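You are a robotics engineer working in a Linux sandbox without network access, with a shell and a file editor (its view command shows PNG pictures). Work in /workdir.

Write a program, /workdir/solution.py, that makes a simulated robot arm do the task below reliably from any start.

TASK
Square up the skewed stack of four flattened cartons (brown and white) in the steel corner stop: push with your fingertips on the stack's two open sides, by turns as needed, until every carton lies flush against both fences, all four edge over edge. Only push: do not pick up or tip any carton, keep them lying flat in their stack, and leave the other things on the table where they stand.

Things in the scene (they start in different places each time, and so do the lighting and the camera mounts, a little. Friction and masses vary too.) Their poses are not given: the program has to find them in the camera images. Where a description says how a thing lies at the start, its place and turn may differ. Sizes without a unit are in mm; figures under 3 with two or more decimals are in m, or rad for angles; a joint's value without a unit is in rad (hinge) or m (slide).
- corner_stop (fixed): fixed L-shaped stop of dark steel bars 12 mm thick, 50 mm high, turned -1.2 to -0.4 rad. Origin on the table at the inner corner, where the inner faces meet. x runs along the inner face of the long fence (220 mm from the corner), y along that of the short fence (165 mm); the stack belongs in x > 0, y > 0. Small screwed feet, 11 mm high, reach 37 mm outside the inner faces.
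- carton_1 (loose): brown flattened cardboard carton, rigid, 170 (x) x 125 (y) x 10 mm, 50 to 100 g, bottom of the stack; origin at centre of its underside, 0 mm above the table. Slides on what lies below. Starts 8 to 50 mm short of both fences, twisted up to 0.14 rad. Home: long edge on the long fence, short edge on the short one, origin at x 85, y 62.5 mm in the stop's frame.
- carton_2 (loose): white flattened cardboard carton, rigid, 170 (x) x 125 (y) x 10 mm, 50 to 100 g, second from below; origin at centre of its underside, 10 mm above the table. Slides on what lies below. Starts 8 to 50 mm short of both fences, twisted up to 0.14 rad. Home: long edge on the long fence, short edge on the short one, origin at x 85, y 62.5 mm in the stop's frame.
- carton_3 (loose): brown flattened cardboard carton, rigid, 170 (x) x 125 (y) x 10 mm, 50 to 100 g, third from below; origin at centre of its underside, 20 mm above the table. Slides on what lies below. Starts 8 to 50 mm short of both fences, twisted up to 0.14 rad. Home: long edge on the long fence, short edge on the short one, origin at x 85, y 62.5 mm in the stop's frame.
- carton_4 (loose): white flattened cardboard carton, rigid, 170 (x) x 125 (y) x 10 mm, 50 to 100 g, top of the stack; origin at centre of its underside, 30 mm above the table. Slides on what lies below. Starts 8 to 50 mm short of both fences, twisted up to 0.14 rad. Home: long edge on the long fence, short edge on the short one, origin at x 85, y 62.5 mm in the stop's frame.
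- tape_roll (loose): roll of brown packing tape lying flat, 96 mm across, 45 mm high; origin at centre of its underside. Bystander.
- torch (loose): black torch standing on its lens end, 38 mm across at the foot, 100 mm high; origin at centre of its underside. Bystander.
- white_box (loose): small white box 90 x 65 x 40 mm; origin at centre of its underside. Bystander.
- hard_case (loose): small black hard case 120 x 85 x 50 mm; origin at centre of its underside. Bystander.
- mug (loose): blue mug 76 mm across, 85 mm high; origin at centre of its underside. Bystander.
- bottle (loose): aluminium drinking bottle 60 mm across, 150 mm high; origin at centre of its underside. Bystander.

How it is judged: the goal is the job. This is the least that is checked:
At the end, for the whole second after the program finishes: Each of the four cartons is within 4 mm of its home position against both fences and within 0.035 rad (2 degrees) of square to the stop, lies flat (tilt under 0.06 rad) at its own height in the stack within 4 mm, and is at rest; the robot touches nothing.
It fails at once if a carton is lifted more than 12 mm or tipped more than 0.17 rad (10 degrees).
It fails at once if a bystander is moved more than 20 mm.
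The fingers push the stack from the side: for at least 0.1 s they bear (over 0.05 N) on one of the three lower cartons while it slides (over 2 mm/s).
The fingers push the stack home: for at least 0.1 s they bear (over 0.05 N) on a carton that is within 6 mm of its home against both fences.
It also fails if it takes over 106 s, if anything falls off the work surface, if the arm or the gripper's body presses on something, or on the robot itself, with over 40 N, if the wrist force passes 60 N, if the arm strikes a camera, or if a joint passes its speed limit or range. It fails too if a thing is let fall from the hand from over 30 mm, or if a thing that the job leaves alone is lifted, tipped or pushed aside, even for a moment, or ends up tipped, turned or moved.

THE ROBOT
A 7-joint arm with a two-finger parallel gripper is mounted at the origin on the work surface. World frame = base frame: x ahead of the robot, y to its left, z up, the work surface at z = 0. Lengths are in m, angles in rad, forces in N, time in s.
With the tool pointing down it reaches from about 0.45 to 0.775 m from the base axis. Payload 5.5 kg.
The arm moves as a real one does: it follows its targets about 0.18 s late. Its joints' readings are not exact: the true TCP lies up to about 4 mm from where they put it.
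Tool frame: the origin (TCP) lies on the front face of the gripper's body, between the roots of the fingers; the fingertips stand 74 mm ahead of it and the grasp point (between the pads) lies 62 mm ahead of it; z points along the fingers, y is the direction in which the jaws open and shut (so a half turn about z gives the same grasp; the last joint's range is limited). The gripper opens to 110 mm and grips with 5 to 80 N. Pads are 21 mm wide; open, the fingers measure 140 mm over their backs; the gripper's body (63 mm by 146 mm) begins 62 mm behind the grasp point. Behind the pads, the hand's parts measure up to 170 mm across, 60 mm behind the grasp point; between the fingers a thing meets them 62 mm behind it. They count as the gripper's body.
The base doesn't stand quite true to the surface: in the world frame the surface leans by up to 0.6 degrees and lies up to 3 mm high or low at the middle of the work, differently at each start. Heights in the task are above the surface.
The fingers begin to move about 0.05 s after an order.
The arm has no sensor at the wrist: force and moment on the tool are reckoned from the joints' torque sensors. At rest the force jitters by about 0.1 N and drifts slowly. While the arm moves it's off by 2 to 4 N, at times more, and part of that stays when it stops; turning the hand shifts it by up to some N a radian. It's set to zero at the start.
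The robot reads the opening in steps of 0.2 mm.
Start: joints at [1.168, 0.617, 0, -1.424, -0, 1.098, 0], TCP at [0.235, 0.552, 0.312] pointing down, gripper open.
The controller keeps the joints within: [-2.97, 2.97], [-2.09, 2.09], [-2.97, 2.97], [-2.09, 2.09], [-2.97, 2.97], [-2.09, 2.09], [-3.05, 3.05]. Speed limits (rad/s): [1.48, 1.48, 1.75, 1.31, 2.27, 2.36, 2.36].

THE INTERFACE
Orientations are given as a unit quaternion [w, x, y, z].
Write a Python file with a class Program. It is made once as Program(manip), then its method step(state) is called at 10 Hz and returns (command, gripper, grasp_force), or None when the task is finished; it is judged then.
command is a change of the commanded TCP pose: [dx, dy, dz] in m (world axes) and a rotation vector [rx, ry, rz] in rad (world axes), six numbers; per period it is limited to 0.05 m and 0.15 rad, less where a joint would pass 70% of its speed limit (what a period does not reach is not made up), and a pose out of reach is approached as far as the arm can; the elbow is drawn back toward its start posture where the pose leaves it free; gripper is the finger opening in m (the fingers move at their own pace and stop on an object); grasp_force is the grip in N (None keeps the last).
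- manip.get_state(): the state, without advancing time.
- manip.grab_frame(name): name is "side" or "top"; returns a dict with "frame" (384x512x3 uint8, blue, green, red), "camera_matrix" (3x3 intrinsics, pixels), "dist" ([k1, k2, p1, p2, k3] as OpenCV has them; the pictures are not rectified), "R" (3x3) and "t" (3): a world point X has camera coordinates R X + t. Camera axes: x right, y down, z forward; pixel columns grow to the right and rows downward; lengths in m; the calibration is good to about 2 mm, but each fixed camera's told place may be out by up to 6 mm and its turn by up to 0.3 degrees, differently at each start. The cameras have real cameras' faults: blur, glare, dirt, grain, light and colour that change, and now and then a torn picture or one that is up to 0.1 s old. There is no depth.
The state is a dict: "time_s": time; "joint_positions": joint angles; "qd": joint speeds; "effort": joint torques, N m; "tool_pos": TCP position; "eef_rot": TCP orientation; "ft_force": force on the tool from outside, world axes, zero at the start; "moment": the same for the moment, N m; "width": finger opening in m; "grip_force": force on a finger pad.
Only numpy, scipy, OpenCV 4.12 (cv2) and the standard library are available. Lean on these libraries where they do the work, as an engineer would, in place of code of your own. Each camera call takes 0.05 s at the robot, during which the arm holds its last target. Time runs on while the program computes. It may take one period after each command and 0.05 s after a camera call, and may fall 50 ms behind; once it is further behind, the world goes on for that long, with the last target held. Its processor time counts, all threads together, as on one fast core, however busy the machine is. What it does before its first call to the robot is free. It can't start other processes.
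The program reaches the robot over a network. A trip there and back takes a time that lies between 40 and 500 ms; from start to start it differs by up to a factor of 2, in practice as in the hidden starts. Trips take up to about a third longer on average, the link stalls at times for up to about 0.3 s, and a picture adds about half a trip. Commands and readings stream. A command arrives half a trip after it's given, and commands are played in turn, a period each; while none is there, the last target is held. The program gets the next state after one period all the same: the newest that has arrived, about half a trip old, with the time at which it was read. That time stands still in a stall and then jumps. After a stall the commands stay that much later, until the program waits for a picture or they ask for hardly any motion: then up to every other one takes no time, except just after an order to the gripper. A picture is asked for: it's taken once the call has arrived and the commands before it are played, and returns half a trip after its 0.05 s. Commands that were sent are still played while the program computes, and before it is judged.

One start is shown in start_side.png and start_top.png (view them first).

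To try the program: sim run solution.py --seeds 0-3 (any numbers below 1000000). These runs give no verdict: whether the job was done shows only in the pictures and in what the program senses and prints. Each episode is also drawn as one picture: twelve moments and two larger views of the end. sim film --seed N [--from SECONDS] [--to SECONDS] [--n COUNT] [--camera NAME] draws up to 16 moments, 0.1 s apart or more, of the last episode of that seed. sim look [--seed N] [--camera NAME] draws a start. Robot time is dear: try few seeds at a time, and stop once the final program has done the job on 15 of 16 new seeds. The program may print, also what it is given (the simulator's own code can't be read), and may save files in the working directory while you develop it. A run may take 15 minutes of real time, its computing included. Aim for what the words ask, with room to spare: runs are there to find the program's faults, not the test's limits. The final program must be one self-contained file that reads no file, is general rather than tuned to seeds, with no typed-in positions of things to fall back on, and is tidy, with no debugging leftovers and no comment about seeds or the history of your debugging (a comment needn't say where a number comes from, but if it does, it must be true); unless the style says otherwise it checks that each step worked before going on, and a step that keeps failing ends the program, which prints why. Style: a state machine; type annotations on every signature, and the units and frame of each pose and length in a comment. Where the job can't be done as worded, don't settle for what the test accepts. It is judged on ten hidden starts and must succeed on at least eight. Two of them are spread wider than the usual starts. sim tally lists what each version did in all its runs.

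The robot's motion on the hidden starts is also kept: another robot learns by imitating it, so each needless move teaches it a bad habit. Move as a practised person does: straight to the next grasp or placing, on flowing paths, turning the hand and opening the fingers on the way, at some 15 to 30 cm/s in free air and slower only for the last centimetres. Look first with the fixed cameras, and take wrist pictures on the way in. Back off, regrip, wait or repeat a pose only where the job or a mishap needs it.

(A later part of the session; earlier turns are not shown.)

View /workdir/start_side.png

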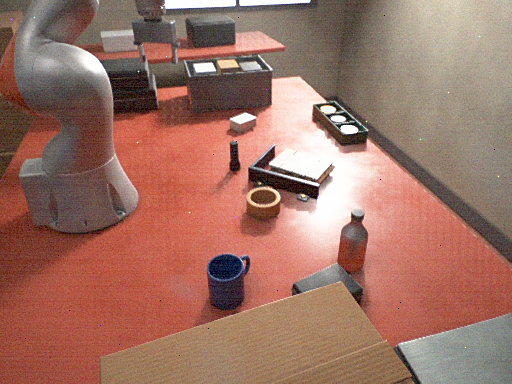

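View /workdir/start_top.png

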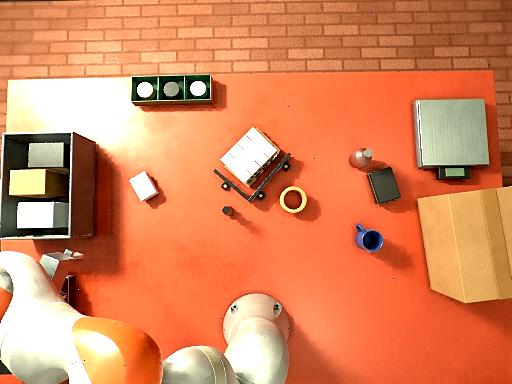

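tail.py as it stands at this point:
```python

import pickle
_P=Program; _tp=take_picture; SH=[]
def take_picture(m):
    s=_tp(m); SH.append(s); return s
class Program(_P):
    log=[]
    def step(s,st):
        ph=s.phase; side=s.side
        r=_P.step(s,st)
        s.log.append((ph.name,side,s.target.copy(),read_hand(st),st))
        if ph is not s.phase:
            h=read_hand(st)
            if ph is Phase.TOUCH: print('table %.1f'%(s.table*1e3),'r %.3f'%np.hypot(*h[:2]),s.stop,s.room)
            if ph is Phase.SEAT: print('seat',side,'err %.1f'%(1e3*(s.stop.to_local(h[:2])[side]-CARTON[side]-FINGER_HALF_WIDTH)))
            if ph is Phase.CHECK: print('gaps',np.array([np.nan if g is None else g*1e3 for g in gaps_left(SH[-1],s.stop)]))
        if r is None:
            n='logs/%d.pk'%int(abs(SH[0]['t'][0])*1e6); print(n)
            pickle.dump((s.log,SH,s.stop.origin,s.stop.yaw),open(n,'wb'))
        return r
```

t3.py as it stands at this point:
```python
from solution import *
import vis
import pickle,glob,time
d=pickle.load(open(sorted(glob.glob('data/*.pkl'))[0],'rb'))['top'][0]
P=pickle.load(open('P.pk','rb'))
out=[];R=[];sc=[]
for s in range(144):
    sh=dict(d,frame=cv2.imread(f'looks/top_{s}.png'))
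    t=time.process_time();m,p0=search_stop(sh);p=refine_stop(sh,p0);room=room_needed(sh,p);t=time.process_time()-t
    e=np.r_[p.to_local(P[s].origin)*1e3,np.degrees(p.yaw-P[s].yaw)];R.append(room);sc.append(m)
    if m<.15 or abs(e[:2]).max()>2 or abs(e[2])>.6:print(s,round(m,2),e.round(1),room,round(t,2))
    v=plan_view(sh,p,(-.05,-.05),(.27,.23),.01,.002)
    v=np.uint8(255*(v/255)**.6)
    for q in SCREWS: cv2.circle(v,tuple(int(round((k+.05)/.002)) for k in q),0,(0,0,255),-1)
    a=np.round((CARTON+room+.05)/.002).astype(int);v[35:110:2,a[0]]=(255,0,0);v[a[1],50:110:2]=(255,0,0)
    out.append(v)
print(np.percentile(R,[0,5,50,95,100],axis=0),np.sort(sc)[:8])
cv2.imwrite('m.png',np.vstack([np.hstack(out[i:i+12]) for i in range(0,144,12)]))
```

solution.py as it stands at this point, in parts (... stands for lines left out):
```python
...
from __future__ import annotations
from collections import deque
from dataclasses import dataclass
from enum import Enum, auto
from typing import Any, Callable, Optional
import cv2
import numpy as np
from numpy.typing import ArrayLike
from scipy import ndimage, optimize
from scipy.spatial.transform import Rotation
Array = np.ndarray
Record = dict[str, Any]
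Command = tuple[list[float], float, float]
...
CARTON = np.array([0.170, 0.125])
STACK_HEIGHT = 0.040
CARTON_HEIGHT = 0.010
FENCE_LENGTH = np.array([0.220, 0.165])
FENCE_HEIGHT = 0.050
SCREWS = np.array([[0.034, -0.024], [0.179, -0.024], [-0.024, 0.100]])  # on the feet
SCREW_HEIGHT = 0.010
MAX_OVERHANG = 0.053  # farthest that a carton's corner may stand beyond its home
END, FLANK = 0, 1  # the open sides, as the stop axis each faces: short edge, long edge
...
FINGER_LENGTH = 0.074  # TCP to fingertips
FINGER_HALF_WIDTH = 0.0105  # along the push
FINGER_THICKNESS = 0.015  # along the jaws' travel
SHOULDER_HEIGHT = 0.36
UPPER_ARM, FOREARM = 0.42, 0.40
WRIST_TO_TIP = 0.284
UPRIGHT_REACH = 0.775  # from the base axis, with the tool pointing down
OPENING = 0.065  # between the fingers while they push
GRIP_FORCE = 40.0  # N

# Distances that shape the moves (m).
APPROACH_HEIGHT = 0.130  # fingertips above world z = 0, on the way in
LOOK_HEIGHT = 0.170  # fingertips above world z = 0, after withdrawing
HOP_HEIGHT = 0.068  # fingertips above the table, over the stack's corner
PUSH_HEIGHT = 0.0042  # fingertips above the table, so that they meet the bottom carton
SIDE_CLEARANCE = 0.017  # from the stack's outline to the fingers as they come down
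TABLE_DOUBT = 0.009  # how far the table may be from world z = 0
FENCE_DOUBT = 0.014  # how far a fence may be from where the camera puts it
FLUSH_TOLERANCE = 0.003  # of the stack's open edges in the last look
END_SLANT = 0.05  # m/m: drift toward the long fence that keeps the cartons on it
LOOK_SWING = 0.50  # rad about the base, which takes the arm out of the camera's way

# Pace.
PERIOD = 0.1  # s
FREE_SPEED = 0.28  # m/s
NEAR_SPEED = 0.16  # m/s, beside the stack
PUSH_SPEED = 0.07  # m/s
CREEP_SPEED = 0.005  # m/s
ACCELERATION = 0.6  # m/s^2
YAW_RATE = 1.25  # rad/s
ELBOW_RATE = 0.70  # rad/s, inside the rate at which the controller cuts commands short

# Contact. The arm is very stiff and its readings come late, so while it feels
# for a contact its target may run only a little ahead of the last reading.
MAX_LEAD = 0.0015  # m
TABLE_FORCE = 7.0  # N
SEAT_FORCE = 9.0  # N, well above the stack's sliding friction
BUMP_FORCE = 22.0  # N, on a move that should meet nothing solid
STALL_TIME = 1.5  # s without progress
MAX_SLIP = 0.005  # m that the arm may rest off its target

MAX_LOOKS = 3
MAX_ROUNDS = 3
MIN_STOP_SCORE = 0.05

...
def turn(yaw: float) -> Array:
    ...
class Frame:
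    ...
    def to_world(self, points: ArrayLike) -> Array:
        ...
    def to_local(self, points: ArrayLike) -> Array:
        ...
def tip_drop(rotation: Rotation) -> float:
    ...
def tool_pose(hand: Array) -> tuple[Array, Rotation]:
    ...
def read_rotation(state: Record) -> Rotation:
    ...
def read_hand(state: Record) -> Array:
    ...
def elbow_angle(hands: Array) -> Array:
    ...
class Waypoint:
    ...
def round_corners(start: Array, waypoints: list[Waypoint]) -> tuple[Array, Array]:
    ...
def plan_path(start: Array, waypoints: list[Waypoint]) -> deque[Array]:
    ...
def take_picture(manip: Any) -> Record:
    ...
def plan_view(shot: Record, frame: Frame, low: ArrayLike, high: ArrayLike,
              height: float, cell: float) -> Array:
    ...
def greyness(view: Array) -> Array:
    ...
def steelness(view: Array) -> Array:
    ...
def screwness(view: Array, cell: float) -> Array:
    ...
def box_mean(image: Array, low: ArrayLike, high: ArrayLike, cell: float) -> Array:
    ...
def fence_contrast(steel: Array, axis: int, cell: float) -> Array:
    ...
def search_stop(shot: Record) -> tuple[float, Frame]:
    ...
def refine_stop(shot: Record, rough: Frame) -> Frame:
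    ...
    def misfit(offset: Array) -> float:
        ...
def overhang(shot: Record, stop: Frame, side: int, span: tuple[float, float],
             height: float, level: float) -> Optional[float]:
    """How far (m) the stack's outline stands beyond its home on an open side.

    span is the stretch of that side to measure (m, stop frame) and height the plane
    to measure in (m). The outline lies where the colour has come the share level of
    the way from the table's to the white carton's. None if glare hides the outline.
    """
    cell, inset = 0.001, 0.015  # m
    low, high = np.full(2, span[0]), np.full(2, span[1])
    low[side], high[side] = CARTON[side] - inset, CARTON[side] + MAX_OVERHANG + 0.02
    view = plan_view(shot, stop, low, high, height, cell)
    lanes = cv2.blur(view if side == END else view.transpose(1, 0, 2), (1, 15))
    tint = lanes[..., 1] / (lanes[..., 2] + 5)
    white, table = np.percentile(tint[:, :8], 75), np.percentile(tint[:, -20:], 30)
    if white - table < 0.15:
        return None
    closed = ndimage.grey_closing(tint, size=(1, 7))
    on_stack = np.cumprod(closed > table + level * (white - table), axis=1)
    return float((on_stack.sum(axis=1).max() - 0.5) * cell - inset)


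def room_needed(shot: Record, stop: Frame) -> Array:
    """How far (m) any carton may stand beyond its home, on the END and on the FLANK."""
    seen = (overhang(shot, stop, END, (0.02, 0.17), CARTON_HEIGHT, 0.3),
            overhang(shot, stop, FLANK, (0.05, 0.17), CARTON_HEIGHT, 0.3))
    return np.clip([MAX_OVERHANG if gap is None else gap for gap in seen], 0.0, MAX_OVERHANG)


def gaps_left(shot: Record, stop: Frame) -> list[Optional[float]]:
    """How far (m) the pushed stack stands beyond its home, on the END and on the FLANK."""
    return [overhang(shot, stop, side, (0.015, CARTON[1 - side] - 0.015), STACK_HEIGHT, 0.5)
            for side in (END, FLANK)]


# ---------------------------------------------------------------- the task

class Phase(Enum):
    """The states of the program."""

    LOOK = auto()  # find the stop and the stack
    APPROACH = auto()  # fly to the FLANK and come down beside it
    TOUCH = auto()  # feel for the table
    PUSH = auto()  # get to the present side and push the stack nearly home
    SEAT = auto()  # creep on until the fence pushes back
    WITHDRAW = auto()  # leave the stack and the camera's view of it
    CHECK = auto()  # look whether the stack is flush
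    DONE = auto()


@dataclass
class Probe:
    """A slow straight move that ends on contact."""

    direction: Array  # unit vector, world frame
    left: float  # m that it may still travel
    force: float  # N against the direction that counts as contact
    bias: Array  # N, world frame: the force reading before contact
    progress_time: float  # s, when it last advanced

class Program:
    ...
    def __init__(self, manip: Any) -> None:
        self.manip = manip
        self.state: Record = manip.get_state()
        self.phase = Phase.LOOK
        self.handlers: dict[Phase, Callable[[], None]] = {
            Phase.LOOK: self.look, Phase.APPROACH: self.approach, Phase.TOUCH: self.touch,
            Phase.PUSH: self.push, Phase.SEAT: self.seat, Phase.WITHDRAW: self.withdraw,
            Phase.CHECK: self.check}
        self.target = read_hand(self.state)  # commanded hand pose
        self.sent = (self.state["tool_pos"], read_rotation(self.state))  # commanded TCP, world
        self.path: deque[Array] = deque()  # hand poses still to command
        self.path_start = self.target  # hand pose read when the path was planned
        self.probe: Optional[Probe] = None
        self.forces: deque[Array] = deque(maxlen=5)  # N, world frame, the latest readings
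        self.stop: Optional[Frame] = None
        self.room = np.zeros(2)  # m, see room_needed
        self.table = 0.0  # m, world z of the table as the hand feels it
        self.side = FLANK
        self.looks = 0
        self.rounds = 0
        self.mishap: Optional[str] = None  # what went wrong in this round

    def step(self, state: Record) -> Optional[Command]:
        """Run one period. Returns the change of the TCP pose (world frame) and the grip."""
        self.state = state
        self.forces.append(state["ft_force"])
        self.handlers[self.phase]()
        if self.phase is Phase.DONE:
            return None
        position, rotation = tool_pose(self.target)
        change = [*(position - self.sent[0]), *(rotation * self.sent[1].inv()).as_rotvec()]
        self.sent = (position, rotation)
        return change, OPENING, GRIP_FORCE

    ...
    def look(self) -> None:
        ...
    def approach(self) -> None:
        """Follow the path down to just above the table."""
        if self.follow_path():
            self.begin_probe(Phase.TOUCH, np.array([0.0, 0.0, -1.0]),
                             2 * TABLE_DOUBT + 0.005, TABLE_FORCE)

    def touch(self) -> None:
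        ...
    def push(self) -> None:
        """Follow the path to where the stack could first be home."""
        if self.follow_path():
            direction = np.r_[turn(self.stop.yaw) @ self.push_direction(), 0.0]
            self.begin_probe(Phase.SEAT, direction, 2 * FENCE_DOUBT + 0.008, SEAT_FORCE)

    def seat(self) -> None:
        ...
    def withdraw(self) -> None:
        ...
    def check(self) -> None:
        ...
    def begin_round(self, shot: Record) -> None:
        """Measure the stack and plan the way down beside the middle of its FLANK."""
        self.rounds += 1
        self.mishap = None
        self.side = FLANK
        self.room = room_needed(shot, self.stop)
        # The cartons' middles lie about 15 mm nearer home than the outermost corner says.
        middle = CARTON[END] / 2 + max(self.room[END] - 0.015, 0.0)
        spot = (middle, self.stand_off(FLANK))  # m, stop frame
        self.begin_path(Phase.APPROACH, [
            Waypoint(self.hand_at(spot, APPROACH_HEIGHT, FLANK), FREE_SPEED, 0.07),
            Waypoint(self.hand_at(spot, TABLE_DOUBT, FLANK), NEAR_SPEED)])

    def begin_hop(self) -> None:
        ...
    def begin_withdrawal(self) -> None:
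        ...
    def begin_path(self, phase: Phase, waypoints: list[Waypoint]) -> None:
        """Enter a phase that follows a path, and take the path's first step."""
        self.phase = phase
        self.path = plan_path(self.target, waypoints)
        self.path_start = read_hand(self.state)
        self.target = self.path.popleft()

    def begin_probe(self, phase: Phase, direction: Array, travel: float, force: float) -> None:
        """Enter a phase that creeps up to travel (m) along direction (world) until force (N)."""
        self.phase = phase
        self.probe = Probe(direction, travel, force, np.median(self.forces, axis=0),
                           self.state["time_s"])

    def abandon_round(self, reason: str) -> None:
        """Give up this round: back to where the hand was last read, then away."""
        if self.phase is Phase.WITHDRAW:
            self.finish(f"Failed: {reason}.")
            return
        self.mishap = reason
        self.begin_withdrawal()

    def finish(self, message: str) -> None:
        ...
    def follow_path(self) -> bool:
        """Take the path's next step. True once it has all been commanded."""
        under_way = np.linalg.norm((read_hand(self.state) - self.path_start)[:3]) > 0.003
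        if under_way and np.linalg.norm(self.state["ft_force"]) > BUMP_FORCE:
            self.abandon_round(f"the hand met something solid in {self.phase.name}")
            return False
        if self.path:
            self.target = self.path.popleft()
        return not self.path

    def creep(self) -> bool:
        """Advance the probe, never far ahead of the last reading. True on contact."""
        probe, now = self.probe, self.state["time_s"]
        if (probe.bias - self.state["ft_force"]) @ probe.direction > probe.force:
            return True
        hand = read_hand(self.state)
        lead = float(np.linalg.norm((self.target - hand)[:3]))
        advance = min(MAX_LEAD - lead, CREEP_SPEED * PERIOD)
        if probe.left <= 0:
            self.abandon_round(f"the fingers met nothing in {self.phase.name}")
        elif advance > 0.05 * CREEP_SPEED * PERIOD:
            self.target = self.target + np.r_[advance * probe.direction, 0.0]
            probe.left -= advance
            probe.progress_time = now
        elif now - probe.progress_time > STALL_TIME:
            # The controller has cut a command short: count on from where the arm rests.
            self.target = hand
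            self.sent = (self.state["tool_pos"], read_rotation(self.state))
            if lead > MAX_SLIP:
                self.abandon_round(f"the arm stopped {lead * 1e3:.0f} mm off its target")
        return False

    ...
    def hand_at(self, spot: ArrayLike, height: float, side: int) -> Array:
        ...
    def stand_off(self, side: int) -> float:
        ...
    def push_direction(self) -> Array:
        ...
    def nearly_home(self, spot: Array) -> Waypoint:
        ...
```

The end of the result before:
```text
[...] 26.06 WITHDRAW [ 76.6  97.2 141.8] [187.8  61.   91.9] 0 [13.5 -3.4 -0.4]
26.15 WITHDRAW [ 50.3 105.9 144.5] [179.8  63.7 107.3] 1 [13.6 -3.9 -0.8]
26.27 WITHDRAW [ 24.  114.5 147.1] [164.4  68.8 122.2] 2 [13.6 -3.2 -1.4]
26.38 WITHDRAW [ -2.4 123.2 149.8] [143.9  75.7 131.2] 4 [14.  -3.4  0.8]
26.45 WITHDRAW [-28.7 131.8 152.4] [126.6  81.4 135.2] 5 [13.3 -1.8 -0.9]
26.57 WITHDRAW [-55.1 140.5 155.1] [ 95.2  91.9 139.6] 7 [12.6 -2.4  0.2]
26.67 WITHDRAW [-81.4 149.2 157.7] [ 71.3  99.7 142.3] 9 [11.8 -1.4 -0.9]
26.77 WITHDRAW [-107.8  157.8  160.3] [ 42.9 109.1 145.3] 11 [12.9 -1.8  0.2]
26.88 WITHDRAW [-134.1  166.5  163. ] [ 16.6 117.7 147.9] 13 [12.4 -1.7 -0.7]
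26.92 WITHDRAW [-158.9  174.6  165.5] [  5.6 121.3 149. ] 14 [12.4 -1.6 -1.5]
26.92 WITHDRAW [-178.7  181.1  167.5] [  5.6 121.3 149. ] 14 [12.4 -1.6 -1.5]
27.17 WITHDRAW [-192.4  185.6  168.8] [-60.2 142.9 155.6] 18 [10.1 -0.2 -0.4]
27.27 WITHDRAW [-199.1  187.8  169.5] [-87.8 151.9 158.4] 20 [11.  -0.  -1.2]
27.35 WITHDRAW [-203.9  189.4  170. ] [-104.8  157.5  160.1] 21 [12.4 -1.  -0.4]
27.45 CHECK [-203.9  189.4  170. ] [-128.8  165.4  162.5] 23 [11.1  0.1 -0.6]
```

```bash
cd /workdir; python3 - <<'E'
s=open('solution.py').read()
def rep(a,b):
    global s
    assert s.count(a)==1,a
    s=s.replace(a,b)
rep("FENCE_DOUBT = 0.014","FENCE_DOUBT = 0.017")
rep("LOOK_SWING = 0.50","LOOK_SWING = 0.45")
rep("CREEP_SPEED = 0.005  # m/s\n","")
rep('''MAX_LEAD = 0.0015  # m
TABLE_FORCE = 7.0  # N
SEAT_FORCE = 9.0  # N, well above the stack's sliding friction
BUMP_FORCE = 22.0  # N, on a move that should meet nothing solid
''','''TABLE_LEAD = 0.0014  # m, downward the arm has about 26 N/mm
SEAT_LEAD = 0.0026  # m, sideways about 10 N/mm
LEAD_TIME = 0.4  # s, the least in which the target covers one lead
TABLE_FORCE = 6.0  # N
SEAT_FORCE = 11.0  # N, well above the stack's sliding friction
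BUMP_FORCE = 15.0  # N of sudden change, on a move that should meet nothing solid
''')
rep('''    left: float  # m that it may still travel
    force: float  # N against the direction that counts as contact
    bias: Array  # N, world frame: the force reading before contact
    progress_time: float  # s, when it last advanced
''','''    length: float  # m, after which it gives up
    lead: float  # m that the target may run ahead of the reading
    force: float  # N against the direction that counts as contact
    bias: Array  # N, world frame: the force reading before contact
    progress_time: float  # s, when it last advanced
    travelled: float = 0.0  # m
''')
rep("# N, world frame, the latest readings","# N, world frame, latest on the path")
rep('''        self.forces.append(state["ft_force"])
''','')
rep("2 * TABLE_DOUBT + 0.005, TABLE_FORCE)","2 * TABLE_DOUBT + 0.005, TABLE_LEAD, TABLE_FORCE)")
rep("2 * FENCE_DOUBT + 0.008, SEAT_FORCE)","2 * FENCE_DOUBT + 0.008, SEAT_LEAD, SEAT_FORCE)")
rep("about 15 mm nearer","about 20 mm nearer");rep("self.room[END] - 0.015","self.room[END] - 0.020")
rep('''        self.path_start = read_hand(self.state)
''','''        self.path_start = read_hand(self.state)
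        self.forces.clear()
''')
rep('''    def begin_probe(self, phase: Phase, direction: Array, travel: float, force: float) -> None:
        """Enter a phase that creeps up to travel (m) along direction (world) until force (N)."""
        self.phase = phase
        self.probe = Probe(direction, travel, force, np.median(self.forces, axis=0),
                           self.state["time_s"])
''','''    def begin_probe(self, phase: Phase, direction: Array, length: float, lead: float,
                    force: float) -> None:
        """Enter a phase that creeps to a contact; see Probe for the arguments."""
        self.phase = phase
        bias = np.median(self.forces, axis=0) if self.forces else None
        self.probe = Probe(direction, length, lead, force, bias, self.state["time_s"])
''')
rep('''        under_way = np.linalg.norm((read_hand(self.state) - self.path_start)[:3]) > 0.003
        if under_way and np.linalg.norm(self.state["ft_force"]) > BUMP_FORCE:
            self.abandon_round(f"the hand met something solid in {self.phase.name}")
            return False
        if self.path:
            self.target = self.path.popleft()
        return not self.path
''','''        force = self.state["ft_force"]
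        if self.forces and np.linalg.norm(force - np.median(self.forces, axis=0)) > BUMP_FORCE:
            self.abandon_round(f"the hand met something solid in {self.phase.name}")
            return False
        # Readings count only once the hand is clear of the contact that it started from.
        if np.linalg.norm((read_hand(self.state) - self.path_start)[:3]) > 0.002:
            self.forces.append(force)
        if self.path:
            self.target = self.path.popleft()
        return not self.path and bool(self.forces)
''')
rep('''        bias = np.median(self.forces, axis=0) if self.forces else None
        self.probe = Probe(direction, length, lead, force, bias, self.state["time_s"])
''','''        self.probe = Probe(direction, length, lead, force, np.median(self.forces, axis=0),
                           self.state["time_s"])
''')
rep('''        advance = min(MAX_LEAD - lead, CREEP_SPEED * PERIOD)
        if probe.left <= 0:
''','''        # The probe's start is known to be free, so the first lead needs no reading.
        advance = min(probe.lead - min(lead, probe.travelled), probe.lead * PERIOD / LEAD_TIME)
        if probe.travelled >= probe.length:
''')
rep("elif advance > 0.05 * CREEP_SPEED * PERIOD:","elif advance > 0.02 * probe.lead:")
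rep("probe.left -= advance","probe.travelled += advance")
rep('''        self.path_start = self.target  # hand pose read when the path was planned
''','''        self.path_start = self.target  # hand pose read when the path was planned
''')
rep('''"""Give up this round: back to where the hand was last read, then away."""''','''"""Give up this round and withdraw; a mishap while withdrawing ends the program."""''')
open('solution.py','w').write(s)
E
cat >> tail.py <<'E'
E
sed -i "s/        if r is None:/        if r is None:\n            SH.append(s.manip.grab_frame('side'))/" tail.py
cat solution.py tail.py > dev.py; sim run dev.py --seeds 10-13
cat > fin.py <<'E'
import sys,pickle,glob,os
from solution import *
fs=sorted(glob.glob('logs/*.pk'),key=os.path.getmtime)[-int(sys.argv[1]):]
out=[]
for f in fs:
    L,SH,o,y=pickle.load(open(f,'rb'));st=Frame(o,y)
    v=plan_view(SH[-2],st,(-.04,-.04),(.24,.18),.04,.0007);v=np.uint8(255*(v/255)**.7)
    a=np.round((CARTON+.04)/.0007).astype(int);b=57
    v[b:a[1]:6,[a[0],b]]=(255,0,0);v[[a[1],b],b:a[0]:6]=(255,0,0)
    s=SH[-1];p=cv2.projectPoints(np.r_[st.to_world(CARTON/2),.03][None],cv2.Rodrigues(s['R'])[0],s['t'],s['camera_matrix'],s['dist'])[0].ravel()
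    w=cv2.resize(cv2.getRectSubPix(s['frame'],(100,63),tuple(p)),(500,v.shape[0]),interpolation=cv2.INTER_CUBIC)
    cv2.putText(v,f[5:],(5,15),0,.5,(255,255,255));out.append(np.hstack([v,w]))
    r=[]
    for ph,sd in (('TOUCH',1),('SEAT',1),('SEAT',0)):
        T=[l[4]['time_s'] for l in L if l[0]==ph and l[1]==sd];r.append(round(T[-1]-T[0],1))
    F=np.array([l[4]['ft_force'] for l in L if l[0] in('APPROACH',)]);print(f,r)
if len(out)%2: out.append(out[0]*0)
cv2.imwrite('m.png',np.vstack([np.hstack(out[i:i+2]) for i in range(0,len(out),2)]))
E
python3 fin.py 4
```

View /workdir/m.png

```text
seed 10: ran (24.27 s, 0.11 s of it while the program computed)
  peaks (forces smoothed over 0.04 s; joint_speed as a share of its limit): {'wrist_N': 23.88, 'joint_speed': 0.52}
  printed:
    table -0.7 r 0.796 Frame(origin=array([0.56485751, 0.04713255]), yaw=np.float64(-1.0812861728373584)) [0.0375 0.053 ]
    seat 1 err 1.3
    seat 0 err 4.1
    Done: the stack seated on both fences and it looks flush.
    gaps [0.5 0.5]
    logs/54178.pk
seed 11: ran (23.38 s, 0.09 s of it while the program computed)
  peaks (forces smoothed over 0.04 s; joint_speed as a share of its limit): {'wrist_N': 25.94, 'joint_speed': 0.53}
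  printed:
    table -1.9 r 0.775 Frame(origin=array([0.53704507, 0.07516448]), yaw=np.float64(-1.1505075431585758)) [0.053 0.053]
    seat 1 err 8.9
    seat 0 err 7.4
    Done: the stack seated on both fences and it looks flush.
    gaps [2.5 2.5]
    logs/15008.pk
seed 12: ran (22.73 s, 0.11 s of it while the program computed)
  peaks (forces smoothed over 0.04 s; joint_speed as a share of its limit): {'wrist_N': 33.71, 'joint_speed': 0.36}
  printed:
    table 1.2 r 0.658 Frame(origin=array([0.40247633, 0.16756527]), yaw=np.float64(-1.0594647737820633)) [0.0435 0.053 ]
    seat 1 err -1.9
    seat 0 err 5.8
    Done: the stack seated on both fences and it looks flush.
    gaps [-0.5 -0.5]
    logs/38035.pk
seed 13: ran (25.41 s, 0.17 s of it while the program computed)
  peaks (forces smoothed over 0.04 s; joint_speed as a share of its limit): {'wrist_N': 28.09, 'joint_speed': 0.48}
  printed:
    table -1.5 r 0.719 Frame(origin=array([ 0.48439143, -0.0022031 ]), yaw=np.float64(-0.9862503094915434)) [0.0495 0.053 ]
    seat 1 err -4.9
    seat 0 err 4.2
    Done: the stack seated on both fences and it looks flush.
    gaps [1.5 1.5]
    logs/21429.pk
seed 10 drawn, picture: /workdir/pics/film_9_10.png
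seed 11 drawn, picture: /workdir/pics/film_9_11.png
seed 12 drawn, picture: /workdir/pics/film_9_12.png
seed 13 drawn, picture: /workdir/pics/film_9_13.png
4 run
logs/38035.pk [3.5, 4.1, 2.6]
logs/15008.pk [4.6, 2.0, 2.9]
logs/54178.pk [4.5, 3.3, 2.9]
logs/21429.pk [3.6, 4.8, 3.2]
```

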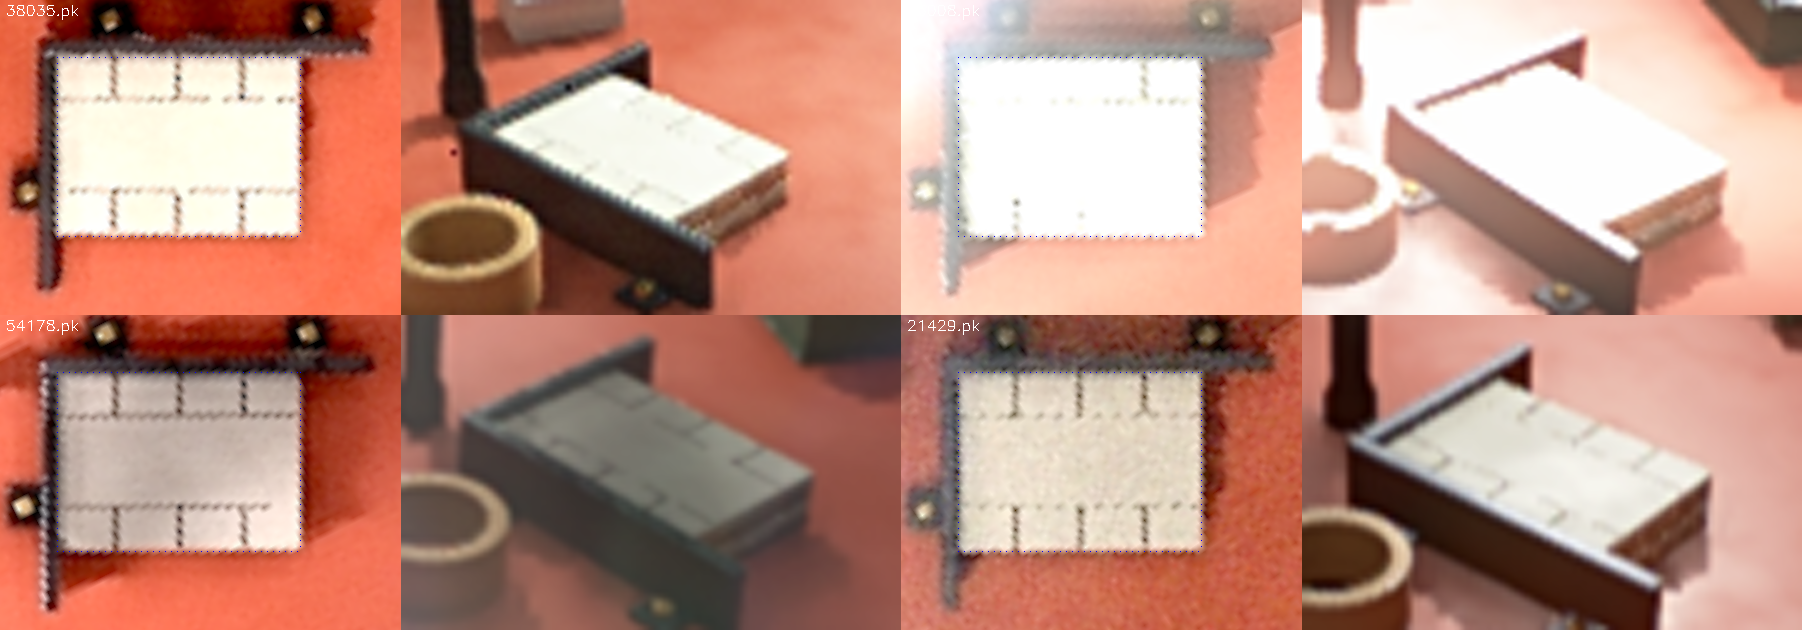

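```bash
cd /workdir; cat > t4.py <<'E'
import sys,pickle,glob,os
from solution import *
np.set_printoptions(linewidth=220,precision=2,suppress=True)
for f in sorted(glob.glob('logs/*.pk'),key=os.path.getmtime):
    L,SH,o,y=pickle.load(open(f,'rb'));st=Frame(o,y)
    print(f,[[round(1e3*(overhang(SH[1],st,s,(.015,CARTON[1-s]-.015),.04,l) or np.nan),1) for s in (0,1)] for l in (.3,.4,.5,.6)])
    for x in (.04,.13):
        v=plan_view(SH[0],st,(x,.13),(x+.015,.195),.04,.002).mean(1);t=v[:,1]/(v[:,2]+5);print('   ',(t-t[-3:].mean())/(t.max()-t[-3:].mean()))
    T=np.array([l[4]['ft_force'] for l in L]);ph=[l[0] for l in L]
    print('  peaks',[(p,sd,round(float(max(np.linalg.norm(l[4]['ft_force']-L[i][4]['ft_force']) for l in L[i:i+18])),0)) for p,sd in(('TOUCH',1),('SEAT',1),('SEAT',0)) for i in [max(k for k,l in enumerate(L) if l[0]==p and l[1]==sd)-8]])
E
python3 t4.py
```

```text
logs/14666.pk [[0.5, 1.5], [0.5, 0.5], [-0.5, 0.5], [-0.5, -0.5]]
    [ 0.99  0.99  1.    1.    1.    1.    1.    1.    1.    1.    1.    1.    1.    1.    1.    0.98  0.82  0.45  0.1  -0.08 -0.14 -0.11 -0.07 -0.06 -0.07 -0.07 -0.05 -0.03 -0.01  0.    0.   -0.   -0.  ]
    [ 1.    1.    1.    1.    1.    1.    1.    1.    1.    1.    1.    1.    0.94  0.75  0.51  0.44  0.38  0.12 -0.13 -0.21 -0.18 -0.11 -0.07 -0.08 -0.09 -0.08 -0.05 -0.02  0.    0.    0.    0.   -0.  ]
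  peaks [('TOUCH', 1, 28.0), ('SEAT', 1, 11.0), ('SEAT', 0, 11.0)]
logs/35979.pk [[2.5, 2.5], [2.5, 2.5], [1.5, 1.5], [1.5, 1.5]]
    [ 0.99  0.99  0.99  0.99  0.99  0.99  0.99  0.99  0.99  0.99  0.98  0.98  0.99  1.    1.    0.98  0.95  0.93  0.93  0.94  0.96  0.97  0.92  0.78  0.48  0.1  -0.02  0.    0.01  0.01  0.   -0.    0.  ]
    [ 1.    1.    1.    1.    1.    1.    1.    1.    1.    1.    1.    1.    1.    1.    1.    0.98  0.89  0.69  0.4   0.07 -0.06 -0.05 -0.02 -0.01 -0.01 -0.02 -0.03 -0.02 -0.    0.01  0.   -0.   -0.  ]
  peaks [('TOUCH', 1, 30.0), ('SEAT', 1, 10.0), ('SEAT', 0, 13.0)]
logs/38035.pk [[0.5, 0.5], [-0.5, -0.5], [-0.5, -0.5], [-0.5, -0.5]]
    [ 1.    1.    1.    1.    1.    1.    0.98  0.94  0.94  0.97  1.    1.    1.    1.    1.    1.    1.    1.    1.    1.    1.    1.    0.95  0.67  0.19 -0.06 -0.07 -0.04 -0.02 -0.02 -0.02 -0.01  0.02]
    [ 1.    1.    0.99  0.95  0.91  0.94  0.99  1.    1.    1.    1.    1.    1.    1.    1.    1.    1.    1.    0.93  0.61  0.11 -0.16 -0.16 -0.12 -0.09 -0.08 -0.09 -0.08 -0.05 -0.01  0.   -0.    0.  ]
  peaks [('TOUCH', 1, 35.0), ('SEAT', 1, 17.0), ('SEAT', 0, 19.0)]
logs/15008.pk [[3.5, 7.5], [2.5, 3.5], [2.5, 2.5], [1.5, 2.5]]
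    [ 1.    1.    1.    1.    1.    1.    1.    1.    1.    1.    1.    1.    1.    1.    1.    1.    0.89 -0.02 -1.49 -1.91 -1.46 -0.98 -0.72 -0.61 -0.57 -0.5  -0.35 -0.18 -0.07 -0.02 -0.01 -0.01  0.02]
    [ 1.    1.    1.    1.    1.    1.    1.    1.    1.    1.    1.    1.    1.    0.8  -0.61 -2.73 -3.53 -3.1  -2.42 -1.7  -1.29 -1.21 -1.2  -1.04 -0.76 -0.51 -0.42 -0.39 -0.27 -0.1   0.01  0.01 -0.02]
  peaks [('TOUCH', 1, 28.0), ('SEAT', 1, 15.0), ('SEAT', 0, 19.0)]
logs/54178.pk [[1.5, 0.5], [1.5, 0.5], [0.5, 0.5], [0.5, -0.5]]
    [ 0.91  0.97  1.    1.    1.    1.    1.    1.    1.    1.    1.    1.    1.    1.    0.98  0.92  0.86  0.9   0.94  0.77  0.35 -0.04 -0.12 -0.09 -0.06 -0.06 -0.06 -0.06 -0.04 -0.02 -0.    0.    0.  ]
    [ 1.    1.    0.99  0.96  0.9   0.9   0.96  1.    1.    1.    1.    1.    1.    1.    1.    0.99  0.99  1.    0.99  0.84  0.48  0.09 -0.05 -0.05 -0.04 -0.03 -0.03 -0.03 -0.02 -0.01 -0.    0.   -0.  ]
  peaks [('TOUCH', 1, 19.0), ('SEAT', 1, 19.0), ('SEAT', 0, 19.0)]
logs/21429.pk [[1.5, 2.5], [1.5, 1.5], [1.5, 1.5], [0.5, 0.5]]
    [ 0.94  0.93  0.95  0.96  0.95  0.97  0.99  0.98  0.98  1.    0.94  0.77  0.59  0.6   0.66  0.7   0.67  0.57  0.53  0.54  0.54  0.5   0.38  0.19  0.03 -0.02 -0.01  0.01  0.02  0.02  0.01  0.01 -0.03]
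    [ 1.    0.98  0.98  0.98  0.98  0.98  0.98  0.97  0.97  0.96  0.91  0.75  0.62  0.76  0.86  0.91  0.94  0.94  0.92  0.81  0.52  0.09 -0.06 -0.01  0.01 -0.02 -0.03 -0.01 -0.   -0.02 -0.02  0.    0.02]
  peaks [('TOUCH', 1, 29.0), ('SEAT', 1, 16.0), ('SEAT', 0, 18.0)]
```

```bash
cd /workdir; python3 - <<'E'
s=open('solution.py').read()
def rep(a,b):
    global s
    assert s.count(a)==1,a
    s=s.replace(a,b)
rep("height: float, level: float) -> Optional[float]:","height: float) -> Optional[float]:")
rep('''    to measure in (m). The outline lies where the colour has come the share level of
    the way from the table's to the white carton's. None if glare hides the outline.
''','''    to measure in (m). The outline lies where the colour has come a third of the way
    from the table's to the white carton's, which takes in the brown cartons too.
    None if glare hides the outline.
''')
rep("cell, inset = 0.001, 0.015  # m","cell, inset, blur = 0.001, 0.015, 0.0015  # m")
rep("white - table < 0.15","white - table < 0.25")
rep("table + level * (white - table)","table + (white - table) / 3")
rep("(on_stack.sum(axis=1).max() - 0.5) * cell - inset)","on_stack.sum(axis=1).max() * cell - inset - blur)")
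s=s.replace("CARTON_HEIGHT, 0.3)","CARTON_HEIGHT)");rep("STACK_HEIGHT, 0.5)","STACK_HEIGHT)")
rep("SEAT_LEAD = 0.0026","SEAT_LEAD = 0.0030");rep("TABLE_DOUBT = 0.009","TABLE_DOUBT = 0.008")
rep("SIDE_CLEARANCE = 0.017","SIDE_CLEARANCE = 0.018")
open('solution.py','w').write(s)
E
python3 - <<'E'
import pickle,glob
from solution import *
for f in glob.glob('logs/*.pk'):
    L,SH,o,y=pickle.load(open(f,'rb'));st=Frame(o,y);print(f,gaps_left(SH[1],st),gaps_left(SH[0],st),room_needed(SH[0],st))
E
(cat solution.py tail.py; echo "FLUSH_TOLERANCE=-1; MAX_ROUNDS=2") > dev2.py; sim run dev2.py --seeds 53; cat solution.py tail.py > dev.py;  sim run dev.py --seeds 72;  sim run dev.py --seeds 115-116; python3 fin.py 4
```

View /workdir/m.png

```text
logs/54178.pk [0.0005000000000000017, -0.0004999999999999991] [0.0325, 0.0455] [0.0365 0.053 ]
logs/35979.pk [0.0015000000000000026, 0.0015000000000000026] [0.0435, 0.052500000000000005] [0.0525 0.053 ]
logs/14666.pk [-0.0004999999999999991, 0.0005000000000000017] [0.0295, 0.0395] [0.0355 0.0465]
logs/38035.pk [-0.0004999999999999991, -0.0004999999999999991] [0.0405, 0.051500000000000004] [0.0425 0.053 ]
logs/21429.pk [0.0005000000000000017, 0.0015000000000000026] [0.0435, 0.0505] [0.0485 0.053 ]
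logs/15008.pk [0.0025, 0.004500000000000002] [0.0425, None] [0.053 0.053]
seed 53: ran (39.33 s, 0.07 s of it while the program computed)
  peaks (forces smoothed over 0.04 s; joint_speed as a share of its limit): {'wrist_N': 45.6, 'joint_speed': 0.6}
  printed:
    table 0.2 r 0.630 Frame(origin=array([0.36181415, 0.16492075]), yaw=np.float64(-0.44982888074636956)) [0.0495 0.0515]
    seat 1 err 6.9
    seat 0 err 4.6
    Pushing again: an edge of the stack lies 1.5 mm from its home.
    gaps [ 1.5 -0.5]
    table 0.5 r 0.576 Frame(origin=array([0.36181415, 0.16492075]), yaw=np.float64(-0.44982888074636956)) [0.0015 0.0065]
    seat 1 err 7.0
    seat 0 err 4.6
    Failed after 2 rounds: an edge of the stack lies 1.5 mm from its home.
    gaps [ 1.5 -0.5]
    logs/46061.pk
seed 53 drawn, picture: /workdir/pics/film_10_53.png
1 run
seed 72: ran (24.89 s, 0.07 s of it while the program computed)
  peaks (forces smoothed over 0.04 s; joint_speed as a share of its limit): {'wrist_N': 25.78, 'joint_speed': 0.52}
  printed:
    table -0.6 r 0.762 Frame(origin=array([ 0.50638592, -0.15950241]), yaw=np.float64(-1.1101946324718754)) [0.053  0.0505]
    seat 1 err -5.9
    seat 0 err 0.9
    Done: the stack seated on both fences and it looks flush.
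    gaps [ 2.5 -0.5]
    logs/25534.pk
seed 72 drawn, picture: /workdir/pics/film_11_72.png
1 run
seed 115: ran (23.32 s, 0.08 s of it while the program computed)
  peaks (forces smoothed over 0.04 s; joint_speed as a share of its limit): {'wrist_N': 27.12, 'joint_speed': 0.52}
  printed:
    table -3.0 r 0.767 Frame(origin=array([0.51784336, 0.15125966]), yaw=np.float64(-0.5444910853444904)) [0.0435 0.053 ]
    seat 1 err -0.1
    seat 0 err 4.5
    Done: the stack seated on both fences and it looks flush.
    gaps [0.5 0.5]
    logs/20141.pk
seed 116: ran (21.2 s, 0.12 s of it while the program computed)
  peaks (forces smoothed over 0.04 s; joint_speed as a share of its limit): {'wrist_N': 36.91, 'joint_speed': 0.43}
  printed:
    table 3.2 r 0.678 Frame(origin=array([0.4580048 , 0.04583196]), yaw=np.float64(-0.4399120927539548)) [0.053 0.053]
    seat 1 err -2.6
    seat 0 err 9.4
    Done: the stack seated on both fences and it looks flush.
    gaps [1.5 1.5]
    logs/14549.pk
seed 115 drawn, picture: /workdir/pics/film_13_115.png
seed 116 drawn, picture: /workdir/pics/film_13_116.png
2 run
logs/46061.pk [21.9, 21.0, 20.8]
logs/25534.pk [3.2, 4.2, 3.1]
logs/14549.pk [2.3, 3.8, 1.9]
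logs/20141.pk [4.0, 3.3, 2.8]
```

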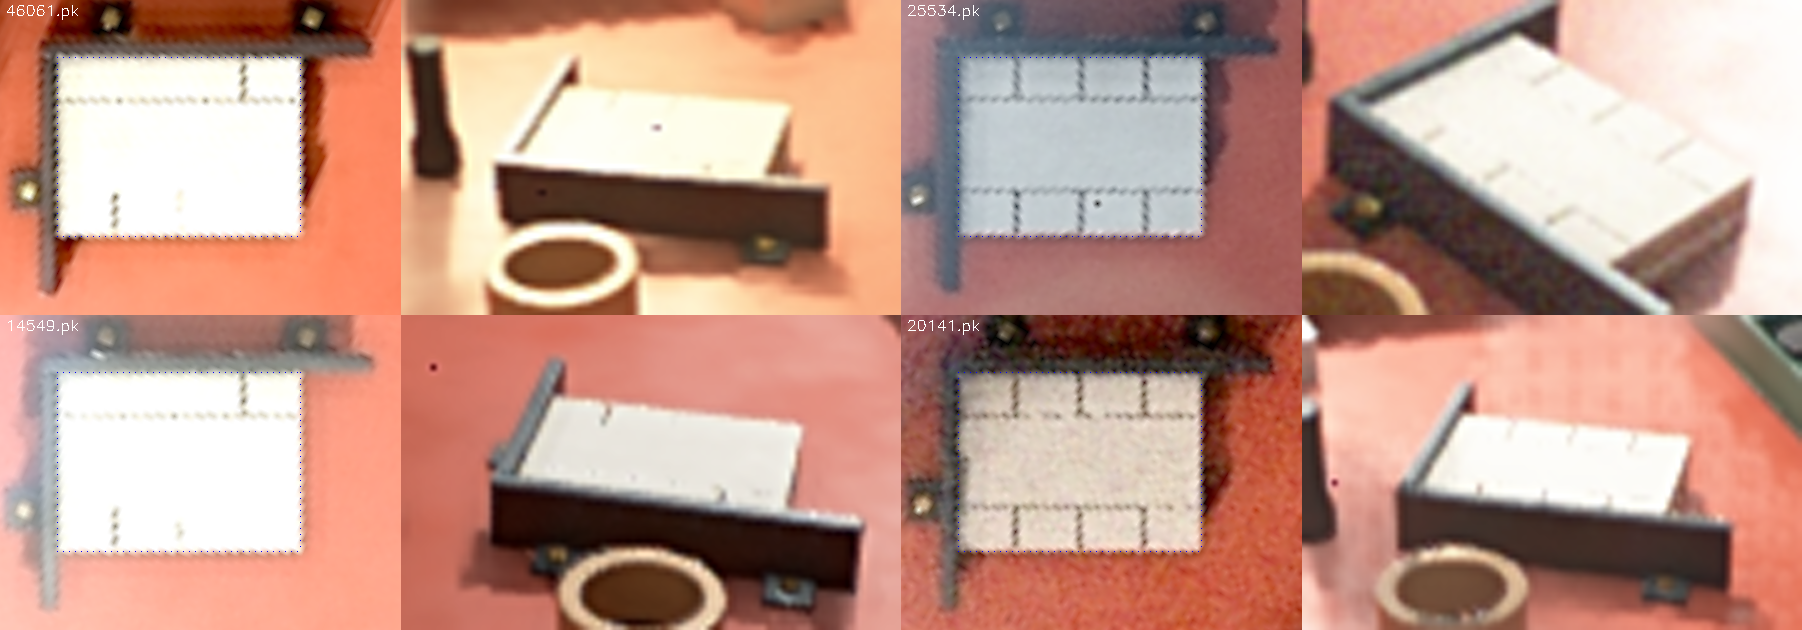

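```bash
cd /workdir; cat > t5.py <<'E'
import sys,pickle,glob,os
from solution import *
np.set_printoptions(linewidth=220,precision=1,suppress=True)
def oh(shot,stop,side,c,perlane):
    cell,inset=.001,.015;span=(.015,CARTON[1-side]-.015)
    low, high = np.full(2, span[0]), np.full(2, span[1])
    low[side], high[side] = CARTON[side] - inset, CARTON[side] + MAX_OVERHANG + 0.02
    view = plan_view(shot, stop, low, high, .04, cell)
    lanes = cv2.blur(view if side == END else view.transpose(1, 0, 2), (1, 25))
    g,r=lanes[...,1],lanes[...,2]
    k=np.percentile((g/(r+5))[:,-60:],40,axis=1,keepdims=True)
    tint=(g-k*r)/(r+c*np.percentile(r[:,:8],75)+5)
    white=np.percentile(tint[:,:8],75)
    closed = ndimage.grey_closing(tint, size=(1, 7))
    return np.cumprod(closed>white/3,axis=1).sum(1).max()-15.5
for f in sorted(glob.glob('logs/*.pk'),key=os.path.getmtime):
    L,SH,o,y=pickle.load(open(f,'rb'));st=Frame(o,y)
    print(f,[np.array([oh(SH[j],st,s,c,1) for s in (0,1)]) for j in (1,0) for c in (0,.5,2)])
    for i in range(len(L)-8):
        if L[i][0]!=L[i+1][0] and L[i][0] in('TOUCH','SEAT'):
            F=max(np.linalg.norm(l[4]['ft_force']-L[i-8][4]['ft_force']) for l in L[i:i+8])
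            print('     ',L[i][0],L[i][1],'r %.2f'%np.hypot(*L[i][3][:2]),'lead %.2f'%(1e3*np.linalg.norm((L[i-1][2]-L[i+1][3])[:3])),'F %.0f'%F,end='')
    print()
E
python3 t5.py
```

```text
logs/14666.pk [array([0.5, 1.5]), array([0.5, 1.5]), array([0.5, 0.5]), array([30.5, 39.5]), array([30.5, 39.5]), array([30.5, 39.5])]
      TOUCH 1 r 0.73 lead 1.37 F 28      SEAT 1 r 0.68 lead 1.36 F 11      SEAT 0 r 0.71 lead 1.40 F 11
logs/35979.pk [array([2.5, 2.5]), array([2.5, 1.5]), array([1.5, 1.5]), array([44.5, 47.5]), array([44.5, 47.5]), array([43.5, 47.5])]
      TOUCH 1 r 0.78 lead 1.37 F 30      SEAT 1 r 0.72 lead 1.39 F 10      SEAT 0 r 0.70 lead 1.39 F 13
logs/38035.pk [array([0.5, 0.5]), array([ 0.5, -0.5]), array([-0.5, -0.5]), array([41.5, 48.5]), array([41.5, 48.5]), array([41.5, 48.5])]
      TOUCH 1 r 0.66 lead 1.26 F 35      SEAT 1 r 0.59 lead 2.43 F 17      SEAT 0 r 0.55 lead 2.35 F 19
logs/15008.pk [array([3.5, 2.5]), array([2.5, 2.5]), array([2.5, 1.5]), array([42.5, 38.5]), array([42.5, 38.5]), array([42.5, 38.5])]
      TOUCH 1 r 0.77 lead 1.24 F 28      SEAT 1 r 0.72 lead 2.25 F 15      SEAT 0 r 0.68 lead 2.42 F 19
logs/54178.pk [array([1.5, 0.5]), array([1.5, 0.5]), array([0.5, 0.5]), array([32.5, 46.5]), array([32.5, 46.5]), array([31.5, 46.5])]
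      TOUCH 1 r 0.80 lead 1.08 F 19      SEAT 1 r 0.73 lead 2.44 F 19      SEAT 0 r 0.71 lead 2.41 F 19
logs/21429.pk [array([1.5, 1.5]), array([1.5, 1.5]), array([1.5, 1.5]), array([43.5, 46.5]), array([43.5, 46.5]), array([42.5, 46.5])]
      TOUCH 1 r 0.72 lead 1.26 F 29      SEAT 1 r 0.66 lead 2.43 F 16      SEAT 0 r 0.65 lead 2.44 F 18
logs/46061.pk [array([2.5, 0.5]), array([1.5, 0.5]), array([1.5, 0.5]), array([48.5, 43.5]), array([47.5, 43.5]), array([47.5, 43.5])]
      TOUCH 1 r 0.63 lead 1.09 F 29      SEAT 1 r 0.58 lead 2.67 F 19      SEAT 0 r 0.58 lead 2.76 F 19      TOUCH 1 r 0.58 lead 1.23 F 48      SEAT 1 r 0.56 lead 2.80 F 25      SEAT 0 r 0.58 lead 2.83 F 24
logs/25534.pk [array([4.5, 0.5]), array([2.5, 0.5]), array([2.5, 0.5]), array([44.5, 46.5]), array([43.5, 46.5]), array([43.5, 46.5])]
      TOUCH 1 r 0.76 lead 1.26 F 24      SEAT 1 r 0.71 lead 2.78 F 23      SEAT 0 r 0.70 lead 2.83 F 22
logs/14549.pk [array([2.5, 1.5]), array([1.5, 1.5]), array([1.5, 1.5]), array([45.5, 47.5]), array([45.5, 47.5]), array([45.5, 47.5])]
      TOUCH 1 r 0.68 lead 1.23 F 35      SEAT 1 r 0.63 lead 2.66 F 20      SEAT 0 r 0.66 lead 2.80 F 24
logs/20141.pk [array([1.5, 1.5]), array([0.5, 0.5]), array([0.5, 0.5]), array([39.5, 46.5]), array([38.5, 46.5]), array([38.5, 46.5])]
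      TOUCH 1 r 0.77 lead 1.29 F 27      SEAT 1 r 0.71 lead 2.79 F 24      SEAT 0 r 0.72 lead 2.82 F 23
```

```bash
cd /workdir; cp solution.py old.py; python3 - <<'E'
s=open('solution.py').read()
def rep(a,b):
    global s
    assert s.count(a)==1,a
    s=s.replace(a,b)
rep('''    lanes = cv2.blur(view if side == END else view.transpose(1, 0, 2), (1, 15))
    tint = lanes[..., 1] / (lanes[..., 2] + 5)
    white, table = np.percentile(tint[:, :8], 75), np.percentile(tint[:, -20:], 30)
    if white - table < 0.25:
        return None
    closed = ndimage.grey_closing(tint, size=(1, 7))
    on_stack = np.cumprod(closed > table + (white - table) / 3, axis=1)
''','''    lanes = cv2.blur(view if side == END else view.transpose(1, 0, 2), (1, 21))  # run outward
    _, green, red = cv2.split(lanes)
    table = np.percentile((green / (red + 5))[:, -40:], 30, axis=1, keepdims=True)
    tint = (green - table * red) / (red + 0.15 * red[:, :8].mean() + 5)  # 0 on the table
    white = np.percentile(tint[:, :8], 75)
    if white < 0.2:
        return None
    on_stack = np.cumprod(ndimage.grey_closing(tint, size=(1, 7)) > white / 3, axis=1)
''')
rep("0.001, 0.015, 0.0015  # m","0.001, 0.015, 0.002  # m")
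rep("FLUSH_TOLERANCE = 0.003 ","FLUSH_TOLERANCE = 0.0025 ")
rep("TABLE_LEAD = 0.0014  # m, downward the arm has about 26 N/mm\nSEAT_LEAD = 0.0030  # m, sideways about 10 N/mm",
"TABLE_LEAD = 0.0015  # m at UPRIGHT_REACH, where the arm has about 22 N/mm downward\nSEAT_LEAD = 0.0030  # m; sideways the arm has under 10 N/mm")
rep('''            self.begin_probe(Phase.TOUCH, np.array([0.0, 0.0, -1.0]),
                             2 * TABLE_DOUBT + 0.005, TABLE_LEAD, TABLE_FORCE)
''','''            # The shorter its reach, the stiffer the arm is downward.
            reach = min(np.hypot(*self.target[:2]) / UPRIGHT_REACH, 1.0)
            self.begin_probe(Phase.TOUCH, np.array([0.0, 0.0, -1.0]),
                             2 * TABLE_DOUBT + 0.005, TABLE_LEAD * reach**2, TABLE_FORCE)
''')
open('solution.py','w').write(s)
E
python3 - <<'E'
import pickle,glob,old,vis
from solution import *
np.set_printoptions(precision=1,suppress=True)
for f in glob.glob('logs/*.pk'):
    L,SH,o,y=pickle.load(open(f,'rb'));st=Frame(o,y);print(f,np.array(gaps_left(SH[1],st),float)*1e3)
d=pickle.load(open(sorted(glob.glob('data/*.pkl'))[0],'rb'))['top'][0]
D=[]
for s in range(144):
    sh=dict(d,frame=cv2.imread(f'looks/top_{s}.png'));m,p=search_stop(sh);p=refine_stop(sh,p)
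    a,b=room_needed(sh,p),old.room_needed(sh,p);D.append(a-b)
    if (a-b).min()<-.003:print(s,a*1e3,b*1e3)
    if s%24==0:
        c=cv2.projectPoints(np.r_[p.to_world((.09,.06)),.03][None],cv2.Rodrigues(d['R'])[0],d['t'],d['camera_matrix'],d['dist'])[0].ravel().astype(int)
        im=sh['frame'].copy();mk=np.zeros(im.shape[:2],np.uint8);cv2.circle(mk,tuple(map(int,c)),52,255,-1)
        print('no stop',s,m,search_stop(dict(d,frame=cv2.inpaint(im,mk,3,cv2.INPAINT_TELEA)))[0])
print(np.percentile(D,[0,50,100],axis=0)*1e3)
E
```

```text
logs/54178.pk [ 0. -1.]
logs/35979.pk [1. 1.]
logs/20141.pk [0. 0.]
logs/14666.pk [-1.  0.]
logs/38035.pk [-1. -1.]
logs/46061.pk [0. 0.]
logs/21429.pk [0. 0.]
logs/14549.pk [0. 0.]
logs/15008.pk [1. 0.]
logs/25534.pk [ 2. -1.]
no stop 0 0.6701204180717468 0.0884660854935646
18 [46. 53.] [53. 53.]
no stop 24 0.36899980902671814 0.08708759397268295
39 [45. 53.] [53. 53.]
no stop 48 0.1930316686630249 0.0835772305727005
no stop 72 0.34480923414230347 0.0833270475268364
85 [36. 53.] [39.5 53. ]
91 [49. 50.] [52.5 50.5]
no stop 96 0.4178926944732666 0.05903403088450432
no stop 120 0.44012734293937683 0.07750354707241058
143 [48. 53.] [53. 53.]
[[-8.  -2.5]
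 [-1.  -0.5]
 [ 0.5  0.5]]
```

```bash
cd /workdir; cat > t6.py <<'E'
import pickle,glob,sys
from solution import *
from multiprocessing import Pool
cv2.setNumThreads(1)
d=pickle.load(open(sorted(glob.glob('data/*.pkl'))[0],'rb'))['top'][0]
def job(s):
    shot=dict(d,frame=cv2.imread(f'looks/top_{s}.png'));true=refine_stop(shot,search_stop(shot)[1])
    cell, half = 0.004, 0.46
    area = Frame(np.array([0.6, 0.0]), 0.0)
    tops, feet = (plan_view(shot, area, (-half, -half), (half, half), h, cell) for h in (FENCE_HEIGHT, SCREW_HEIGHT))
    spots = np.maximum(cv2.dilate(screwness(feet, cell), np.ones((3, 3))), 0)
    bright=np.log(tops[...,0]+tops[...,1]+20)
    features = np.dstack([steelness(tops), greyness(tops), spots,bright]);size=len(features)
    res={}
    for yaw in np.arange(-1.6, 0.01, 0.04):
        spin = cv2.getRotationMatrix2D(((size - 1) / 2,) * 2, np.degrees(yaw), 1)
        steel, pale, screw,br = cv2.split(cv2.warpAffine(features, spin, (size, size), borderMode=cv2.BORDER_REPLICATE))
        fences = np.sqrt(fence_contrast(steel, 0, cell) * fence_contrast(steel, 1, cell))
        screws = sum(np.sqrt(box_mean(screw, spot, spot, cell)) for spot in SCREWS) / 3
        stack = box_mean(pale, (0.05, 0.05), CARTON, cell)
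        out=np.minimum(box_mean(1-pale,(0.0,.19),(.2,.21),cell),1)
        ring=(box_mean(pale,(0.0,.19),(.22,.21),cell)+box_mean(pale,(.235,0.0),(.255,.19),cell)+box_mean(pale,(-.06,0.0),(-.04,.17),cell))/3
        lo=box_mean(cv2.erode(pale,np.ones((9,9))),(0.065, 0.065), CARTON-.015, cell)
        halves=[]
        for ax in (0,1):
            o = slice(None) if ax == 0 else slice(None, None, -1)
            for a,b in((0,.5),(.5,1)):
                u,v,w=(box_mean(steel,(a*FENCE_LENGTH[ax],n)[o],(b*FENCE_LENGTH[ax],f)[o],cell) for n,f in ((-0.028, -0.020), (-0.008, -0.004), (0.004, 0.012)))
                halves.append(np.maximum(v-(u+w)/2,0))
        f4=np.prod(halves,axis=0)**.25
        sc=screws**2+.03
        V={'base':fences*stack*sc,'ring':fences*np.maximum(stack-ring,0)*sc,'f4':f4*stack*sc,'f4ring':f4*np.maximum(stack-ring,0)*sc,'sq':fences*np.maximum(stack-ring,0)**2*sc,'s2':fences*stack**2*sc}
        g=np.arange(size)*cell-half;t=Frame(area.origin,yaw).to_local(true.origin)
        near=(np.hypot(g[None]-t[0],g[:,None]-t[1])<.012)&(abs(yaw-true.yaw)<.09)
        for k,v in V.items():
            r=res.setdefault(k,[0,0]);r[0]=max(r[0],(v*near).max());r[1]=max(r[1],(v*~near).max())
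            far=np.hypot(g[None]-t[0],g[:,None]-t[1])>.1
            r=res.setdefault(k+'_far',[0,0]);r[0]=res[k][0];r[1]=max(r[1],(v*far).max())
    return res
R=Pool(4).map(job,range(144))
np.set_printoptions(precision=3,suppress=True)
for k in R[0]:
    a=np.array([r[k] for r in R]);q=a[:,0]/a[:,1];i=np.argsort(q)[:6];print(k,i,q[i],'true min',np.sort(a[:,0])[:3],'false max',np.percentile(a[:,1],[50,100]))
E
python3 t6.py
```

```text
base [116  39  11 125  31 142] [1.508 1.559 1.802 1.825 1.93  1.938] true min [0.082 0.096 0.107] false max [0.122 0.294]
base_far [ 39  11 125 123 115 124] [1.559 1.802 1.825 2.017 2.131 2.247] true min [0.082 0.096 0.107] false max [0.08  0.194]
ring [116  31 142 109  21 121] [1.462 1.927 1.937 2.005 2.232 2.247] true min [0.048 0.067 0.102] false max [0.118 0.29 ]
ring_far [ 39 125  48 115  11  70] [2.823 2.935 3.08  3.356 3.543 3.573] true min [0.048 0.067 0.102] false max [0.047 0.096]
f4 [116  39 125 142  31 109] [1.434 1.75  1.876 1.929 1.994 2.056] true min [0.08  0.091 0.104] false max [0.111 0.277]
f4_far [ 39 125 115 123  48 104] [1.75  1.876 2.286 2.396 2.408 2.51 ] true min [0.08  0.091 0.104] false max [0.065 0.19 ]
f4ring [116 142  31 109 121  21] [1.39  1.928 1.992 2.048 2.235 2.266] true min [0.046 0.066 0.099] false max [0.109 0.272]
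f4ring_far [125  48  39 115  70  83] [2.984 3.219 3.352 3.601 3.662 3.84 ] true min [0.046 0.066 0.099] false max [0.039 0.086]
sq [116  31 142 109  21 121] [1.417 1.928 1.942 1.998 2.223 2.246] true min [0.024 0.056 0.072] false max [0.103 0.265]
sq_far [125 115  39  33 104   8] [4.639 4.792 5.318 5.324 5.41  5.435] true min [0.024 0.056 0.072] false max [0.021 0.06 ]
s2 [116 125 115  31 142 109] [1.508 1.857 1.931 1.932 1.943 2.012] true min [0.073 0.082 0.096] false max [0.108 0.274]
s2_far [125 115 123 114 104 142] [1.857 1.931 2.038 2.178 2.266 2.474] true min [0.073 0.082 0.096] false max [0.053 0.194]
```

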